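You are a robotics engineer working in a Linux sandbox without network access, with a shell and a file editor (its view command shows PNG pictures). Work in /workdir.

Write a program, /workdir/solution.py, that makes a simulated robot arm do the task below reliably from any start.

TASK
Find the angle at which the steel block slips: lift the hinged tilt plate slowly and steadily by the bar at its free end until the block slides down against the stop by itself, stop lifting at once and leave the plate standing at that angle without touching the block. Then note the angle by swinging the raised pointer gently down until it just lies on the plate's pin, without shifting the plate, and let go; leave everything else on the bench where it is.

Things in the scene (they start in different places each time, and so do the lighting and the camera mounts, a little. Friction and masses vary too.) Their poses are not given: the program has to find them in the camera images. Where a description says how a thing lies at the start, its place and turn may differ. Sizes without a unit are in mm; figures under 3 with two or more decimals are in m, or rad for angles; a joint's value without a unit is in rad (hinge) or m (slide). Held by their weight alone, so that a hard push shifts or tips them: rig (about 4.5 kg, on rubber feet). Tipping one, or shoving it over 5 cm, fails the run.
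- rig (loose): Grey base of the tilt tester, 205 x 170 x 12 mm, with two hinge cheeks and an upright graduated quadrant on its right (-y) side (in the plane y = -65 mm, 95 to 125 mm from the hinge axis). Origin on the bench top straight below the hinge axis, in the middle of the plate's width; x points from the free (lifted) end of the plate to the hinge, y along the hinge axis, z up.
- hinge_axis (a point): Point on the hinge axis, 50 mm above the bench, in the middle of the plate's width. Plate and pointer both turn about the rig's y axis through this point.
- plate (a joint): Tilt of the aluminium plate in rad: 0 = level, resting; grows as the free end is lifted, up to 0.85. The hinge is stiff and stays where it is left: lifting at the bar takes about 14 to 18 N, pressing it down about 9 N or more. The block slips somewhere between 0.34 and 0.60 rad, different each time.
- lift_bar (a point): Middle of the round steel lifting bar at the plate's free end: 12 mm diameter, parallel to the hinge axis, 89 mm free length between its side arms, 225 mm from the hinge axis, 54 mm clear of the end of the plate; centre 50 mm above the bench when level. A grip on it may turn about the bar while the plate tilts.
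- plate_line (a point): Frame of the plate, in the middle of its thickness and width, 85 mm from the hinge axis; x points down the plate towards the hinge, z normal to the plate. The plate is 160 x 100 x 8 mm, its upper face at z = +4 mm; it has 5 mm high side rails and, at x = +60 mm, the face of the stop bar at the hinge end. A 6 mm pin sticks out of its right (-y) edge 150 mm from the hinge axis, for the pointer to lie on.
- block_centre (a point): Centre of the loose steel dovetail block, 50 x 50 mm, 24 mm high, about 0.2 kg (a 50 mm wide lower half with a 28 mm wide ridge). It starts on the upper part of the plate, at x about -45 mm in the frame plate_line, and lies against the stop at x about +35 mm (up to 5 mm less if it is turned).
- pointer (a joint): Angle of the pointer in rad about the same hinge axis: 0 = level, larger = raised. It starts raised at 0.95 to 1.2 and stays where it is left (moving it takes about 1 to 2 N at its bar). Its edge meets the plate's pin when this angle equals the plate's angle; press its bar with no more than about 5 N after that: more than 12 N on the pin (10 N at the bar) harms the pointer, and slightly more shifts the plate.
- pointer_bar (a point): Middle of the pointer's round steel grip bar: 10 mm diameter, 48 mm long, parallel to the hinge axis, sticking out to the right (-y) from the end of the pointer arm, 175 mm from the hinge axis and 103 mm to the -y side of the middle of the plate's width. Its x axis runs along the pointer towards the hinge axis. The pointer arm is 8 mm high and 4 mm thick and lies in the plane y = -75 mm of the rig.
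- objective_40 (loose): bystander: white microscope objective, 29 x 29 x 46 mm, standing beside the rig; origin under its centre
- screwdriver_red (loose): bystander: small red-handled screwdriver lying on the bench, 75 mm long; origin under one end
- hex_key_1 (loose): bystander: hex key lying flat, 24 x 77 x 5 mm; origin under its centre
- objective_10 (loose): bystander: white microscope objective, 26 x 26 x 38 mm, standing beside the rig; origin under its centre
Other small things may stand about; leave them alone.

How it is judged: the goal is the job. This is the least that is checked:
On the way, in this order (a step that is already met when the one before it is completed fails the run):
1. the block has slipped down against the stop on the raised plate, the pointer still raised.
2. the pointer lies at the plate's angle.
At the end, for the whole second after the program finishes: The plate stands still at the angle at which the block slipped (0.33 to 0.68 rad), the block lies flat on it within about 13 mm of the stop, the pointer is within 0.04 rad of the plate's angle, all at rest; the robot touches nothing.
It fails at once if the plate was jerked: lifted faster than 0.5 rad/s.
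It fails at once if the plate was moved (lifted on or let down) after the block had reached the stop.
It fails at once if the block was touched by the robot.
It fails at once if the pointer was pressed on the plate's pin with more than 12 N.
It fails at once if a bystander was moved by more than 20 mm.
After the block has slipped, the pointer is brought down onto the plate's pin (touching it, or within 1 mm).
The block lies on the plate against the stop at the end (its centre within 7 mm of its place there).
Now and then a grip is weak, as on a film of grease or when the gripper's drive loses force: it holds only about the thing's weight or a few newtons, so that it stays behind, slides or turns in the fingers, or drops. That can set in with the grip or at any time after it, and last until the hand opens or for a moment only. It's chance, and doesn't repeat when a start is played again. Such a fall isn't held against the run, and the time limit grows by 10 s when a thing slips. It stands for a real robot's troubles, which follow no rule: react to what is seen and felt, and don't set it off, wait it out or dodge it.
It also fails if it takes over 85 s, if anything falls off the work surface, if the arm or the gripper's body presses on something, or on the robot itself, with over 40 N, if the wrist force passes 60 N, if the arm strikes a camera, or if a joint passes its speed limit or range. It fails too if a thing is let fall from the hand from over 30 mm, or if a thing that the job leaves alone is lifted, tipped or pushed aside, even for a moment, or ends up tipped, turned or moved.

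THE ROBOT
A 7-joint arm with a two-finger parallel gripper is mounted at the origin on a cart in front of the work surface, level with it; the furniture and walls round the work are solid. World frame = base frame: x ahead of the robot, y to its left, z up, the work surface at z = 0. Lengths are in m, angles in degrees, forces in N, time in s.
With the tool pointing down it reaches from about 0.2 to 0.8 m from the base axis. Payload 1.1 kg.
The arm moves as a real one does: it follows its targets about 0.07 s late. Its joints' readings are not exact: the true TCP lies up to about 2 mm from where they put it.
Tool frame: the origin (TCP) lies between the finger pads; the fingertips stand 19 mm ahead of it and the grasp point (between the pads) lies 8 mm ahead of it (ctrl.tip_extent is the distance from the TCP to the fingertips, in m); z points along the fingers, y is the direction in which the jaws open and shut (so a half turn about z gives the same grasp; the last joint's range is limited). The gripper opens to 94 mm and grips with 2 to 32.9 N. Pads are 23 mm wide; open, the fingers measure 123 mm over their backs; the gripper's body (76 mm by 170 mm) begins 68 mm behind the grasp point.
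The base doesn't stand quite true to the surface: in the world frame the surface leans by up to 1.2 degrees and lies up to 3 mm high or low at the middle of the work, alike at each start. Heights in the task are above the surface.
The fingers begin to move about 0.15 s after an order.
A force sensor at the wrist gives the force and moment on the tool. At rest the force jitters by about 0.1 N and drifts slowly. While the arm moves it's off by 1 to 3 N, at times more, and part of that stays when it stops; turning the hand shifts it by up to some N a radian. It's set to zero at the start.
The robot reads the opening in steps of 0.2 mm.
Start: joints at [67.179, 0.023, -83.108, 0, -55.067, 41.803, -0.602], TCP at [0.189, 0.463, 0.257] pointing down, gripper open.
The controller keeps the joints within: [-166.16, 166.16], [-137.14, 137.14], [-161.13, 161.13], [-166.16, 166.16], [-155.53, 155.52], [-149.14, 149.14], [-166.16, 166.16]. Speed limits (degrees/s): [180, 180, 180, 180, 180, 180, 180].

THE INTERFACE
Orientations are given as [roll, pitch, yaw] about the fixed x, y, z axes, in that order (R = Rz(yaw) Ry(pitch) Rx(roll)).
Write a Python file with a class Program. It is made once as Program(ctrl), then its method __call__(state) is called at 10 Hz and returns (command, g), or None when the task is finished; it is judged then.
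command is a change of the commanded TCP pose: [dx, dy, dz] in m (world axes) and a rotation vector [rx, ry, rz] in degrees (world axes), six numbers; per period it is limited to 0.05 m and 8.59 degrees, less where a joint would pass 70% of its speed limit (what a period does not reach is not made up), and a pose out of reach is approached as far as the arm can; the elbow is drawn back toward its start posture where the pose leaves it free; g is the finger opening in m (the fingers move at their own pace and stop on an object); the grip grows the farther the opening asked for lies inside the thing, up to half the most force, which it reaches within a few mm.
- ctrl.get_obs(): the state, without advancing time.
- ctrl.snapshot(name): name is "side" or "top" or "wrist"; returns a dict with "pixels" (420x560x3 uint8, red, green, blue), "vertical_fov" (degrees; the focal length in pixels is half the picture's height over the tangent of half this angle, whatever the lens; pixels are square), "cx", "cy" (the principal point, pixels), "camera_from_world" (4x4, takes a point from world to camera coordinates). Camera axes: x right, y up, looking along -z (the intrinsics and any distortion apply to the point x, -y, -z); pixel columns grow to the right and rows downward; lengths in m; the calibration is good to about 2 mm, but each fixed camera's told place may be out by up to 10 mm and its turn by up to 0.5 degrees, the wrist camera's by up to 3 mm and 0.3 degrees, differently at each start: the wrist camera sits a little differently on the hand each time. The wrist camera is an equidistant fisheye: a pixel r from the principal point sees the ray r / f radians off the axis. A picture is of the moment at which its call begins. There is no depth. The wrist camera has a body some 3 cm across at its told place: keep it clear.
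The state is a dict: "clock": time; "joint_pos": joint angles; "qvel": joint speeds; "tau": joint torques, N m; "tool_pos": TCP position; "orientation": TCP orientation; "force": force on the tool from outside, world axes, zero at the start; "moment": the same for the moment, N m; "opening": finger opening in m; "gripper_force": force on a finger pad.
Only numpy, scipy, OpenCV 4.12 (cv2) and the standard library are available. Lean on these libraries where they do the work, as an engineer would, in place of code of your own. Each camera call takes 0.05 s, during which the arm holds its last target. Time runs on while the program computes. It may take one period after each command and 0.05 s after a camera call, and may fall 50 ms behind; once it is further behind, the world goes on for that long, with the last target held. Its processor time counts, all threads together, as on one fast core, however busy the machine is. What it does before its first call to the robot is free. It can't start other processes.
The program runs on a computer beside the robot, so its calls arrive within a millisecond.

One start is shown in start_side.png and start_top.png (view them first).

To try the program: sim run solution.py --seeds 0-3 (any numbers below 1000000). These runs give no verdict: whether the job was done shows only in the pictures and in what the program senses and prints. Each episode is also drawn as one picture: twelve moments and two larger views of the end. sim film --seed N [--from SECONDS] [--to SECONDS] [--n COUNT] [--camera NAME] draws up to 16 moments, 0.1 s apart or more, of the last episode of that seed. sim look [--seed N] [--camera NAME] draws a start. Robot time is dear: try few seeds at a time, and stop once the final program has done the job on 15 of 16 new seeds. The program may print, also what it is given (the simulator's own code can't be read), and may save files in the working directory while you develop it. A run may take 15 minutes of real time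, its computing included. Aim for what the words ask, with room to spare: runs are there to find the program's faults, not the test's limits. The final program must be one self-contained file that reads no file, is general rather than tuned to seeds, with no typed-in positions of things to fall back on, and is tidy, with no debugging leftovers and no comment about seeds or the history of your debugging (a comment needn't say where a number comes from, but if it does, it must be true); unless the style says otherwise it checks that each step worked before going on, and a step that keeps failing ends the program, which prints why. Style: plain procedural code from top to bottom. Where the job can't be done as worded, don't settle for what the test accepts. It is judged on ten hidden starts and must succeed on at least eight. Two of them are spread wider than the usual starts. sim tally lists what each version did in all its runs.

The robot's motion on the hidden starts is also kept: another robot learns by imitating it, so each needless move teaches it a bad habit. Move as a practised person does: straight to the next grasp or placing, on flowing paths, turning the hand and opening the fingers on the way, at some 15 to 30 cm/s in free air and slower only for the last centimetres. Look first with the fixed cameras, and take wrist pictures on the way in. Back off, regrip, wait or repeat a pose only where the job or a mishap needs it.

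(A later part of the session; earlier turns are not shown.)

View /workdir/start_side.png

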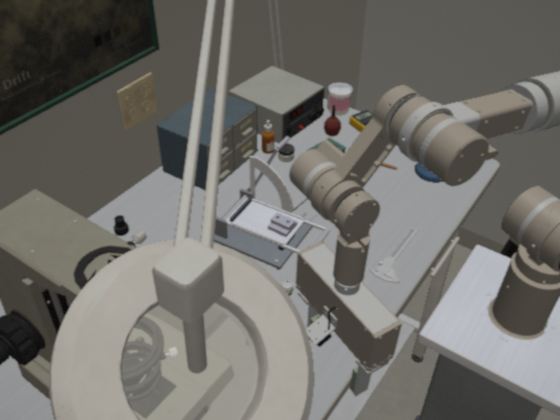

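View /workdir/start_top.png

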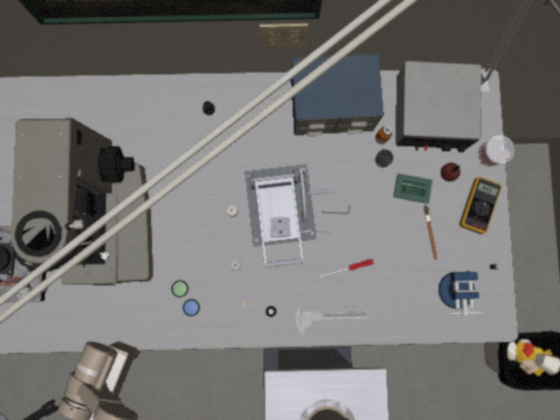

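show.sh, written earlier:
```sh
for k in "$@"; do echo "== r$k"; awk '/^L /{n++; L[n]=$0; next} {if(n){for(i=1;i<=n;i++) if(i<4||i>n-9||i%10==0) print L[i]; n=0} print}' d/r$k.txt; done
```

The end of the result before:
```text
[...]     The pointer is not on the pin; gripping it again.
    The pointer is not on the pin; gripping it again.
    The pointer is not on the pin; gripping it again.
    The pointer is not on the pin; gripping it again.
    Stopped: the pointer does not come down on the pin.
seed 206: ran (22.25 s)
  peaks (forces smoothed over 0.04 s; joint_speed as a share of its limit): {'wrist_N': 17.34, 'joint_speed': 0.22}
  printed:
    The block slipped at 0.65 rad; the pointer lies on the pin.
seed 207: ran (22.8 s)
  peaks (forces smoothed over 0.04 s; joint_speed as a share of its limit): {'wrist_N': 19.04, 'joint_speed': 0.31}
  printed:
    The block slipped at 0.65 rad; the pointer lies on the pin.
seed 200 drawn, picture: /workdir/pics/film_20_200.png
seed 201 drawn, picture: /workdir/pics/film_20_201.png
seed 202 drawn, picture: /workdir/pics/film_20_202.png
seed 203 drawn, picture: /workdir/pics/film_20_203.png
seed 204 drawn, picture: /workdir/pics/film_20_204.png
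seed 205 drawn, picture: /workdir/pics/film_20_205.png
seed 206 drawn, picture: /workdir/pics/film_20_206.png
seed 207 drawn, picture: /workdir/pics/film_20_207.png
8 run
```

```bash
cd /workdir; sim run dev.py --seeds 205-206; sh show.sh 9 10 | cut -c1-140
```

View /workdir/pics/film_20_205.png

```text
seed 205: ran (33.79 s, 1.09 s of it while the program computed)
  peaks (forces smoothed over 0.04 s; joint_speed as a share of its limit): {'wrist_N': 18.51, 'joint_speed': 0.19}
  printed:
    /workdir/d/r9
seed 206: ran (23.02 s, 0.77 s of it while the program computed)
  peaks (forces smoothed over 0.04 s; joint_speed as a share of its limit): {'wrist_N': 17.34, 'joint_speed': 0.22}
  printed:
    /workdir/d/r10
seed 205 drawn, picture: /workdir/pics/film_22_205.png
seed 206 drawn, picture: /workdir/pics/film_22_206.png
2 run
== r9
top 0.8428695797920227 [ 0.714   0.1103  0.      0.      0.     -0.2059  0.      1.03  ]
in 0.147 [ 0.7146  0.1116  0.0029  0.0153 -0.006  -0.2078  0.      1.03  ] 170 -0.13118650620538103
in 0.119 [ 0.7147  0.1119  0.003   0.0182 -0.008  -0.2076  0.      1.03  ] 165 -0.13110412139618735
in 0.091 [ 0.7148  0.112   0.0028  0.0183 -0.0092 -0.2074  0.      1.03  ] 152 -0.13110842344948806
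in 0.067 [ 0.7148  0.1121  0.0027  0.0184 -0.0104 -0.2075  0.      1.03  ] 164 -0.13105681204285619
in 0.048 [ 0.7148  0.1122  0.0025  0.0182 -0.011  -0.2078  0.      1.03  ] 163 -0.13100585477566853
grip 3.3 0.011484 16.443215310573578 [-0.3014  1.3868  1.2799]
L 3.30 0.000 0.001 -0.1304 [-0.6  1.3  1.3] [ 0. -0.  0.] -0.2 0.011484 16.4 0.0
L 3.45 0.006 0.002 -0.1304 [0.4 4.8 0.1] [ 0. -0.  0.] -0.4 0.011484 16.4 0.04
L 3.60 0.015 0.000 -0.1303 [  9.5   6.1 -10.5] [0.  0.2 0. ] 0.1 0.011484 16.4 0.06
L 4.65 0.078 0.043 -0.1304 [  6.5   5.  -14.9] [3.1 2.  0. ] 0.0 0.011484 16.5 0.06
L 6.15 0.168 0.149 -0.1304 [ -2.1  -3.4 -14.9] [4.8 3.  0. ] -0.2 0.011484 16.5 0.06
L 7.65 0.258 0.240 -0.1304 [ -1.8  -2.6 -15.1] [4.6 2.3 0. ] -0.1 0.011484 16.5 0.06
L 9.15 0.348 0.330 -0.1304 [ -1.6  -2.1 -15. ] [4.6 2.  0. ] 0.1 0.011484 16.5 0.06
L 10.65 0.438 0.421 -0.1304 [ -1.   -2.2 -15.5] [4.6 1.8 0. ] -0.0 0.011484 16.5 0.06
L 11.85 0.510 0.494 -0.1304 [ -0.8  -2.4 -14.8] [4.6 1.6 0. ] 0.1 0.011484 16.5 0.06
L 12.00 0.519 0.503 -0.1304 [ -0.4  -2.8 -14.5] [4.6 1.6 0. ] 0.1 0.011484 16.5 0.06
L 12.15 0.528 0.512 -0.1303 [ -0.3  -2.5 -15. ] [4.6 1.5 0. ] 0.2 0.011484 16.5 0.06
L 12.30 0.537 0.523 -0.1304 [ -0.6  -2.6 -15.2] [4.6 1.5 0. ] -0.1 0.011484 16.5 0.06
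L 12.45 0.546 0.531 -0.1282 [ -0.   -2.4 -15.1] [4.6 1.4 0. ] -0.0 0.011484 16.5 0.06
L 12.60 0.540 0.537 -0.1178 [ -1.2  -2.4 -14. ] [4.6 1.4 0. ] -0.1 0.011484 16.5 -0.04
L 12.75 0.534 0.537 -0.0977 [-7.7 -3.2 -7.6] [4.6 1.4 0. ] -0.1 0.011484 16.5 -0.04
L 12.90 0.534 0.535 -0.0684 [-6.5 -3.8 -8.4] [4.2 1.3 0. ] 0.2 0.011484 16.5 0.0
L 13.05 0.534 0.537 -0.0501 [-5.8 -3.8 -9.8] [3.9 1.2 0. ] 0.0 0.011484 16.5 0.0
pt 0.086 [ 0.7156  0.1108  0.0011  0.0182 -0.011  -0.2069  0.5413  1.0467] 182 [np.float64(-0.04964643083974965)] 3.4
pt 0.063 [ 0.7154  0.1111  0.0005  0.0182 -0.011  -0.2081  0.542   1.05  ] 181 [np.float64(-0.049756846203362404)] 6.4
pt 0.046 [ 0.7149  0.1115  0.0006  0.0182 -0.011  -0.2086  0.5586  1.0541] 166 [np.float64(-0.050578118805019445)] 9.9
pt 0.032 [ 0.7156  0.1115  0.      0.0182 -0.011  -0.2075  0.5095  1.0424] 142 [np.float64(-0.048337945462550796)] 13.6
grip 15.7 0.009701999999999999 4.707350805401802 [ 1.5212 -0.0267 -1.535 ]
P 15.70 0.5329 0.0067 0.5329 0.5095 [2.1 0.3 0.5] [ 0. -0.  0.] 4.7 0.009701999999999999
P 15.80 0.5229 0.0067 0.5229 0.5095 [-2.6 -0.5  1.2] [ 0. -0. -0.] 6.1 0.009701999999999999
P 15.90 0.5029 0.0067 0.5029 0.5095 [-9.9  1.9  0.7] [-0.  0.  0.] 6.3 0.009701999999999999
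P 16.00 0.4729 0.0067 0.4729 0.5095 [-7.9  4.3  0.7] [-0.3  0.1  0.5] 6.2 0.009701999999999999
P 16.10 0.4329 0.0067 0.4329 0.5095 [-6.3  7.6  1.3] [-0.5  0.3  0.8] 6.2 0.009701999999999999
P 16.20 0.3829 0.0067 0.3829 0.5095 [-5.6  6.8  1.1] [-0.6  0.7  1.1] 6.4 0.009701999999999999
P 16.30 0.3229 0.0067 0.3229 0.5095 [-3.6  5.5  1.5] [-0.7  1.   1.3] 6.4 0.009701999999999999
P 16.40 0.2629 0.0067 0.2629 0.5095 [-2.6  5.7  2. ] [-0.7  1.3  1.4] 6.4 0.009701999999999999
P 16.50 0.2029 0.0067 0.2029 0.5095 [-2.   3.2  1.6] [-0.7  1.5  1.4] 6.5 0.009701999999999999
P 16.60 0.1544 0.0067 0.1544 0.5095 [1.3 1.3 1.8] [-0.7  1.6  1.4] 6.4 0.009701999999999999
P 16.70 0.1181 0.0067 0.1181 0.5095 [ 6.  -2.   1.4] [-0.7  1.6  1.4] 6.4 0.009701999999999999
P 16.80 0.0908 0.0067 0.0908 0.5095 [ 7.4 -4.   1.8] [-0.4  1.6  1.3] 6.4 0.009701999999999999
P 16.90 0.0704 0.0067 0.0704 0.5095 [ 7.  -4.3  1.4] [-0.2  1.4  1.1] 6.3 0.009701999999999999
P 17.00 0.0550 0.0067 0.0550 0.5095 [ 5.7 -2.9  0.7] [0.1 1.2 0.9] 6.3 0.009701999999999999
P 17.10 0.0435 0.0105 0.0549 0.5095 [ 4.7 -2.3  0.9] [0.3 1.1 0.7] 6.3 0.009701999999999999
P 17.25 0.0320 0.0099 0.0432 0.5095 [ 3.9 -2.6  0.6] [0.5 1.  0.6] 6.2 0.009701999999999999
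P 17.40 0.0235 0.0105 0.0326 0.5095 [ 5.5 -3.8  0.6] [0.6 0.9 0.6] 6.2 0.009701999999999999
P 17.55 0.0176 0.0109 0.0243 0.5095 [ 5.  -3.6  0.7] [0.7 0.8 0.4] 6.2 0.009701999999999999
P 17.70 0.0136 0.0082 0.0252 0.5095 [ 3.7 -3.5  2.9] [0.9 0.6 0.3] 6.2 0.009701999999999999
P 17.85 0.0095 0.0086 0.0239 0.5095 [ 2.8 -3.6  4.2] [1.  0.5 0.3] 6.2 0.009701999999999999
P 18.00 0.0055 0.0085 0.0233 0.5095 [ 1.9 -3.2  5.5] [1.  0.4 0.2] 6.2 0.009701999999999999
released True 0.023888049532085003 0.5094911541362624
The pointer is not on the pin; gripping it again.
grip 18.9 0.010692 5.850280523300171 [11.2806 -4.8756 -6.3591]
P 18.90 0.0149 0.0046 0.0245 0.5095 [13.6 -2.6  0.4] [0. 0. 0.] 5.9 0.010692
P 19.05 0.0109 0.0067 0.0239 0.5095 [13.7 -3.3 -0.3] [ 0.7 -0.2 -0.4] 6.2 0.009701999999999999
P 19.20 0.0069 0.0068 0.0238 0.5095 [12.8 -3.8 -0.4] [ 1.4 -0.4 -0.8] 6.5 0.009701999999999999
P 19.35 0.0029 0.0074 0.0234 0.5095 [11.6 -4.2 -0.5] [ 2.  -0.7 -1.2] 6.4 0.009701999999999999
P 19.50 -0.0011 0.0076 0.0231 0.5095 [10.5 -4.5 -0.5] [ 2.5 -0.9 -1.5] 6.3 0.009701999999999999
P 19.65 -0.0051 0.0074 0.0234 0.5095 [ 9.3 -4.9 -0.4] [ 3.  -1.2 -1.8] 6.3 0.009701999999999999
P 19.80 -0.0091 0.0076 0.0232 0.5095 [ 8.  -5.3 -0.4] [ 3.4 -1.5 -2.1] 6.2 0.009701999999999999
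P 19.95 -0.0131 0.0076 0.0233 0.5095 [ 6.9 -5.8 -0.2] [ 3.7 -1.8 -2.3] 6.1 0.009701999999999999
P 20.10 -0.0171 0.0072 0.0228 0.5095 [ 4.2 -5.9  2.9] [ 3.9 -2.1 -2.4] 6.1 0.009701999999999999
P 20.25 -0.0211 0.0071 0.0216 0.5095 [ 2.3 -6.4  5.1] [ 4.  -2.4 -2.5] 6.1 0.009701999999999999
released True 0.020656770199383494 0.5094911541362624
The pointer is not on the pin; gripping it again.
grip 21.35 0.010692 6.765652745962143 [12.1038 -6.9305 -9.801 ]
P 21.35 0.0117 -0.0081 0.0303 0.5095 [16.3 -4.5 -2. ] [0. 0. 0.] 6.8 0.010692
P 21.50 0.0063 -0.0065 0.0314 0.5095 [15.4 -4.3 -0.8] [ 0.8 -0.3 -0.5] 6.4 0.009701999999999999
P 21.65 0.0007 -0.0052 0.0302 0.5095 [14.  -4.6 -0.9] [ 1.6 -0.7 -1. ] 6.5 0.009701999999999999
P 21.80 -0.0046 -0.0040 0.0289 0.5095 [12.6 -5.2 -0.9] [ 2.3 -1.  -1.4] 6.4 0.009701999999999999
P 21.95 -0.0095 -0.0040 0.0290 0.5095 [11.  -5.7 -1.1] [ 2.8 -1.3 -1.8] 6.3 0.009701999999999999
P 22.10 -0.0145 -0.0035 0.0286 0.5095 [ 9.1 -5.8 -0.6] [ 3.3 -1.7 -2.1] 6.2 0.009701999999999999
P 22.25 -0.0195 -0.0025 0.0277 0.5095 [ 7.7 -6.4 -0.5] [ 3.7 -2.  -2.3] 6.1 0.009701999999999999
P 22.40 -0.0241 -0.0036 0.0288 0.5095 [ 6.3 -6.8 -0.7] [ 4.  -2.4 -2.5] 6.1 0.009701999999999999
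P 22.55 -0.0291 -0.0030 0.0282 0.5095 [ 4.6 -7.4 -0.5] [ 4.2 -2.8 -2.7] 6.1 0.009701999999999999
P 22.70 -0.0339 -0.0039 0.0284 0.5095 [ 2.1 -7.8  1.1] [ 4.2 -3.2 -2.8] 6.1 0.009701999999999999
P 22.85 -0.0387 -0.0043 0.0238 0.5095 [ 0.8 -7.1  2.7] [ 4.2 -3.6 -2.8] 6.1 0.009701999999999999
P 23.00 -0.0427 -0.0039 0.0216 0.5095 [-2.1 -6.6  6.1] [ 4.1 -3.9 -2.8] 6.0 0.009701999999999999
released True 0.02238955916109086 0.5094911541362624
The pointer is not on the pin; gripping it again.
grip 24.1 0.010692 5.7877689599990845 [11.5863 -3.4852 -8.7384]
P 24.10 0.0134 -0.0011 0.0256 0.5095 [14.8 -1.2 -1.7] [0. 0. 0.] 5.8 0.010692
P 24.25 0.0092 0.0003 0.0262 0.5095 [15.  -3.  -1.7] [ 0.8 -0.2 -0.4] 6.2 0.009701999999999999
P 24.40 0.0049 0.0014 0.0251 0.5095 [14.  -3.4 -1.9] [ 1.5 -0.4 -0.9] 6.5 0.009701999999999999
P 24.55 0.0009 -0.0008 0.0273 0.5095 [12.8 -3.8 -1.9] [ 2.2 -0.6 -1.3] 6.4 0.009701999999999999
P 24.70 -0.0037 -0.0002 0.0270 0.5095 [10.5 -3.9 -1.6] [ 2.8 -0.9 -1.7] 6.3 0.009701999999999999
P 24.85 -0.0082 -0.0004 0.0273 0.5095 [ 9.8 -4.2 -1.6] [ 3.3 -1.1 -2. ] 6.2 0.009701999999999999
P 25.00 -0.0127 -0.0002 0.0272 0.5095 [ 7.9 -4.9 -1.8] [ 3.8 -1.3 -2.2] 6.2 0.009701999999999999
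P 25.15 -0.0173 0.0006 0.0264 0.5095 [ 6.5 -5.4 -1.7] [ 4.1 -1.6 -2.5] 6.1 0.009701999999999999
P 25.30 -0.0217 0.0007 0.0264 0.5095 [ 5.  -6.2 -1.6] [ 4.3 -1.9 -2.6] 6.1 0.009701999999999999
P 25.45 -0.0260 0.0005 0.0266 0.5095 [ 3.5 -6.6 -1.5] [ 4.4 -2.2 -2.7] 6.1 0.009701999999999999
P 25.60 -0.0304 0.0006 0.0265 0.5095 [ 2.2 -6.9 -1.3] [ 4.4 -2.6 -2.8] 6.1 0.009701999999999999
P 25.75 -0.0348 -0.0010 0.0260 0.5095 [-0.4 -5.5  1.3] [ 4.4 -2.9 -2.8] 6.1 0.009701999999999999
P 25.90 -0.0390 -0.0008 0.0224 0.5095 [-6.  -2.7  7.2] [ 4.3 -3.1 -2.8] 6.2 0.009701999999999999
released True 0.025605554775669608 0.5094911541362624
The pointer is not on the pin; gripping it again.
grip 27.0 0.010692 4.872284531593323 [ 9.2664 -2.4305 -6.6625]
P 27.00 0.0166 0.0070 0.0227 0.5095 [11.6 -0.6 -1.1] [0. 0. 0.] 4.9 0.010692
P 27.15 0.0126 0.0078 0.0240 0.5095 [11.8 -1.3 -1.6] [ 0.6 -0.1 -0.3] 6.0 0.009701999999999999
P 27.30 0.0086 0.0070 0.0249 0.5095 [10.4 -0.5 -1.6] [ 1.2 -0.2 -0.7] 6.4 0.009701999999999999
P 27.45 0.0046 0.0072 0.0247 0.5095 [ 9.3 -1.  -1.6] [ 1.7 -0.3 -1. ] 6.3 0.009701999999999999
P 27.60 0.0006 0.0073 0.0247 0.5095 [ 8.3 -1.3 -1.8] [ 2.1 -0.4 -1.2] 6.2 0.009701999999999999
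P 27.75 -0.0034 0.0051 0.0270 0.5095 [ 7.  -1.7 -1.7] [ 2.5 -0.5 -1.4] 6.2 0.009701999999999999
P 27.90 -0.0079 0.0074 0.0248 0.5095 [ 5.7 -2.2 -1.6] [ 2.8 -0.6 -1.6] 6.2 0.009701999999999999
P 28.05 -0.0119 0.0068 0.0254 0.5095 [ 4.2 -2.7 -1.6] [ 3.  -0.6 -1.7] 6.2 0.009701999999999999
P 28.20 -0.0160 0.0049 0.0267 0.5095 [ 0.2 -3.7  1.5] [ 3.1 -0.7 -1.8] 6.2 0.009701999999999999
P 28.35 -0.0204 0.0076 0.0201 0.5095 [-5.7 -3.   7.3] [ 3.1 -0.8 -1.8] 6.2 0.009701999999999999
released True 0.02584011941548258 0.5094911541362624
The pointer is not on the pin; gripping it again.
grip 29.35 0.010692 5.581200420856476 [11.2536 -1.5131 -8.9986]
P 29.35 0.0168 -0.0047 0.0286 0.5095 [14.3  0.7 -2.3] [0. 0. 0.] 5.6 0.010692
P 29.50 0.0119 -0.0038 0.0304 0.5095 [14.3 -0.2 -2. ] [ 0.7 -0.1 -0.4] 6.0 0.009701999999999999
P 29.65 0.0066 -0.0015 0.0282 0.5095 [12.7 -0.6 -2.3] [ 1.5 -0.3 -0.9] 6.4 0.009701999999999999
P 29.80 0.0018 -0.0013 0.0280 0.5095 [11.4 -1.1 -2.1] [ 2.1 -0.4 -1.2] 6.3 0.009701999999999999
P 29.95 -0.0030 -0.0017 0.0284 0.5095 [10.  -1.4 -2.1] [ 2.7 -0.5 -1.6] 6.2 0.009701999999999999
P 30.10 -0.0078 -0.0011 0.0280 0.5095 [ 8.6 -1.8 -2. ] [ 3.1 -0.6 -1.8] 6.2 0.009701999999999999
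P 30.25 -0.0126 -0.0012 0.0282 0.5095 [ 7.2 -2.1 -2.1] [ 3.5 -0.7 -2.1] 6.1 0.009701999999999999
P 30.40 -0.0174 -0.0017 0.0287 0.5095 [ 5.5 -2.5 -1.9] [ 3.8 -0.8 -2.2] 6.1 0.009701999999999999
P 30.55 -0.0223 -0.0030 0.0252 0.5095 [ 0.4 -2.9  1. ] [ 4.  -0.8 -2.4] 6.1 0.009701999999999999
P 30.70 -0.0264 -0.0021 0.0195 0.5095 [-5.2 -2.9  7.6] [ 4.  -0.9 -2.4] 6.1 0.009701999999999999
released True 0.024631867346699303 0.5094911541362624
The pointer is not on the pin; gripping it again.
Stopped: the pointer does not come down on the pin.
== r10
top 0.8353719115257263 [ 0.7035  0.1466  0.      0.      0.     -0.1338  0.      1.13  ]
in 0.155 [ 0.714   0.1468  0.0014  0.0146 -0.0125 -0.1341  0.      1.13  ] 189 -0.12521546588468915
in 0.127 [ 0.7145  0.1473  0.0015  0.0169 -0.0152 -0.1338  0.      1.13  ] 181 -0.12496406042603235
in 0.099 [ 0.7143  0.1476  0.0015  0.0185 -0.015  -0.1343  0.      1.13  ] 160 -0.12559320894539433
in 0.073 [ 0.714   0.1478  0.0013  0.0197 -0.0129 -0.135   0.      1.13  ] 158 -0.1258793541722534
in 0.053 [ 0.7136  0.148   0.0011  0.0194 -0.0107 -0.1352  0.      1.13  ] 144 -0.12618352091547774
grip 3.2 0.011484 16.448964178562164 [-9.164   4.7667  7.4396]
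L 3.20 0.000 0.001 -0.1247 [-9.7  3.6  7.5] [-0. -0. -0.] -0.2 0.011484 16.4 0.0
L 3.35 0.006 0.001 -0.1247 [-6.4  4.7  6. ] [-0.5  0.1 -0. ] -0.2 0.011484 16.4 0.04
L 3.50 0.015 0.001 -0.1248 [ 6.7  5.7 -9.6] [-0.8  0.3 -0. ] 0.0 0.011484 16.5 0.06
L 4.55 0.078 0.045 -0.1249 [  4.8   4.5 -14.9] [ 1.3  2.  -0. ] -0.0 0.011484 16.4 0.06
L 6.05 0.168 0.156 -0.1248 [ -3.1  -2.1 -14.9] [ 1.8  2.7 -0. ] -0.1 0.011484 16.4 0.06
L 7.55 0.258 0.248 -0.125 [ -2.   -2.4 -14.3] [ 1.6  2.6 -0. ] -0.5 0.011484 16.4 0.06
L 9.05 0.348 0.339 -0.125 [ -1.8  -2.1 -14. ] [ 1.6  2.3 -0. ] -0.7 0.011484 16.4 0.06
L 10.55 0.438 0.431 -0.1251 [ -0.9  -2.4 -15.1] [ 1.6  2.3 -0. ] -1.0 0.011484 16.4 0.06
L 12.05 0.528 0.522 -0.1252 [ -0.8  -2.5 -15.1] [ 1.6  2.  -0. ] -0.7 0.011484 16.4 0.06
L 12.95 0.582 0.579 -0.1251 [ -0.4  -1.5 -14.3] [ 1.6  1.9 -0. ] -1.2 0.011484 16.4 0.06
L 13.10 0.591 0.589 -0.1253 [ -0.5  -2.1 -14. ] [ 1.6  1.9 -0. ] -1.4 0.011484 16.4 0.06
L 13.25 0.600 0.599 -0.1253 [ -0.4  -2.7 -14.2] [ 1.6  1.9 -0. ] -1.6 0.011484 16.4 0.06
L 13.40 0.609 0.608 -0.1252 [ -0.1  -1.8 -14.4] [ 1.6  1.9 -0. ] -1.4 0.011484 16.4 0.06
L 13.55 0.618 0.618 -0.1246 [  0.2  -1.5 -14.2] [ 1.6  1.9 -0. ] -1.6 0.011484 16.4 0.06
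L 13.70 0.627 0.626 -0.1171 [ -0.1  -1.9 -14.5] [ 1.6  1.9 -0. ] -1.5 0.011484 16.4 0.06
L 13.85 0.621 0.632 -0.0989 [ -1.3  -2.2 -13.4] [ 1.6  1.9 -0. ] -1.7 0.011484 16.4 -0.04
L 14.00 0.615 0.631 -0.0689 [-7.7 -3.6 -7.4] [ 1.6  1.8 -0. ] -1.3 0.011484 16.4 -0.04
L 14.15 0.615 0.631 -0.0517 [-5.9 -3.6 -8.1] [ 1.2  1.7 -0. ] -1.4 0.011484 16.4 0.0
pt 0.087 [ 0.7121  0.1455  0.0023  0.0194 -0.0107 -0.1369  0.6472  1.1315] 179 [np.float64(-0.04883945609122872)] 1.7
pt 0.064 [ 0.7122  0.1461 -0.      0.0194 -0.0107 -0.1362  0.6415  1.112 ] 191 [np.float64(-0.04999256958242418)] 3.9
pt 0.046 [ 0.7116  0.1465 -0.0008  0.0194 -0.0107 -0.1365  0.6457  1.1052] 219 [np.float64(-0.05017918116826911)] 6.7
pt 0.033 [ 0.7112  0.1468 -0.0012  0.0194 -0.0107 -0.1365  0.6493  1.1077] 212 [np.float64(-0.050203861105528935)] 10.0
grip 16.8 0.009701999999999999 4.664179310202599 [ 1.4509 -0.2071 -1.5075]
P 16.80 0.4585 0.0062 0.4585 0.6493 [ 2.  -0.   0.6] [ 0. -0.  0.] 4.7 0.009701999999999999
P 16.90 0.4485 0.0062 0.4485 0.6493 [-2.9  0.   1.4] [ 0. -0. -0.] 6.1 0.009701999999999999
P 17.00 0.4285 0.0062 0.4285 0.6493 [-11.6   1.2   0.8] [-0.   0.   0.1] 6.2 0.009701999999999999
P 17.10 0.3985 0.0062 0.3985 0.6493 [-10.8   5.1   1.4] [-0.3  0.   0.6] 6.1 0.009701999999999999
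P 17.20 0.3585 0.0062 0.3585 0.6493 [-7.6  7.7  1.6] [-0.6  0.3  1.2] 6.1 0.009701999999999999
P 17.30 0.3085 0.0062 0.3085 0.6493 [-5.8  8.6  2.3] [-0.8  0.7  1.5] 6.1 0.009701999999999999
P 17.40 0.2485 0.0062 0.2485 0.6493 [-4.4  6.1  2.3] [-0.8  1.2  1.8] 6.1 0.009701999999999999
P 17.50 0.1886 0.0062 0.1886 0.6493 [-2.6  4.8  1.9] [-0.9  1.5  1.9] 6.1 0.009701999999999999
P 17.60 0.1437 0.0062 0.1437 0.6493 [0.9 2.8 1.6] [-0.9  1.7  1.9] 6.1 0.009701999999999999
P 17.70 0.1100 0.0062 0.1100 0.6493 [4.2 0.1 1.9] [-0.9  1.7  1.9] 6.1 0.009701999999999999
P 17.80 0.0848 0.0062 0.0848 0.6493 [ 7.5 -3.2  2.2] [-0.8  1.7  1.8] 6.2 0.009701999999999999
P 17.90 0.0658 0.0062 0.0658 0.6493 [ 6.7 -2.7  1.6] [-0.5  1.6  1.6] 6.1 0.009701999999999999
P 18.00 0.0516 0.0062 0.0516 0.6493 [ 5.2 -3.2  1.2] [-0.3  1.5  1.4] 6.1 0.009701999999999999
P 18.10 0.0410 -0.0021 0.0666 0.6493 [ 4.1 -2.3  1.4] [-0.1  1.4  1.2] 6.1 0.009701999999999999
P 18.25 0.0266 -0.0029 0.0563 0.6493 [ 4.3 -4.4  1.8] [-0.   1.4  1.1] 6.1 0.009701999999999999
P 18.40 0.0148 -0.0026 0.0422 0.6493 [ 4.3 -4.   1.3] [0.1 1.2 1. ] 6.1 0.009701999999999999
P 18.55 0.0064 -0.0038 0.0327 0.6493 [ 3.7 -3.9  1.4] [0.2 1.  0.9] 6.1 0.009701999999999999
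P 18.70 0.0005 -0.0065 0.0283 0.6493 [ 4.9 -5.2  1.8] [0.3 0.9 0.8] 6.1 0.009701999999999999
P 18.85 -0.0043 -0.0027 0.0190 0.6493 [ 4.2 -4.6  1.9] [0.4 0.7 0.7] 6.1 0.009701999999999999
P 19.00 -0.0083 -0.0039 0.0157 0.6493 [ 3.6 -3.5  1.8] [0.5 0.5 0.6] 6.1 0.009701999999999999
P 19.15 -0.0123 -0.0025 0.0112 0.6493 [ 5.6 -6.4  1.8] [0.6 0.4 0.5] 6.1 0.009701999999999999
P 19.30 -0.0163 -0.0025 0.0066 0.6493 [ 4.9 -5.5  1.8] [0.7 0.  0.4] 6.1 0.009701999999999999
P 19.45 -0.0203 -0.0031 0.0030 0.6493 [ 3.8 -4.8  1.6] [ 0.9 -0.2  0.3] 6.1 0.009701999999999999
P 19.60 -0.0243 -0.0025 -0.0014 0.6493 [ 3.  -4.1  2.2] [ 0.9 -0.4  0.2] 6.1 0.009701999999999999
P 19.75 -0.0283 -0.0027 -0.0020 0.6493 [ 2.8 -4.1  3. ] [ 1.  -0.6  0.1] 6.1 0.009701999999999999
P 19.90 -0.0323 -0.0032 -0.0022 0.6493 [ 2.3 -3.7  4.2] [ 1.  -0.8  0.1] 6.1 0.009701999999999999
released True -0.0008718612348149832 0.6492542200302014
end [ 0.7109  0.1475 -0.0016  0.0194 -0.0107 -0.136   0.6464  0.6423] 0.004885161877568258 -0.048916922028493515
The block slipped at 0.65 rad; the pointer lies on the pin.
```

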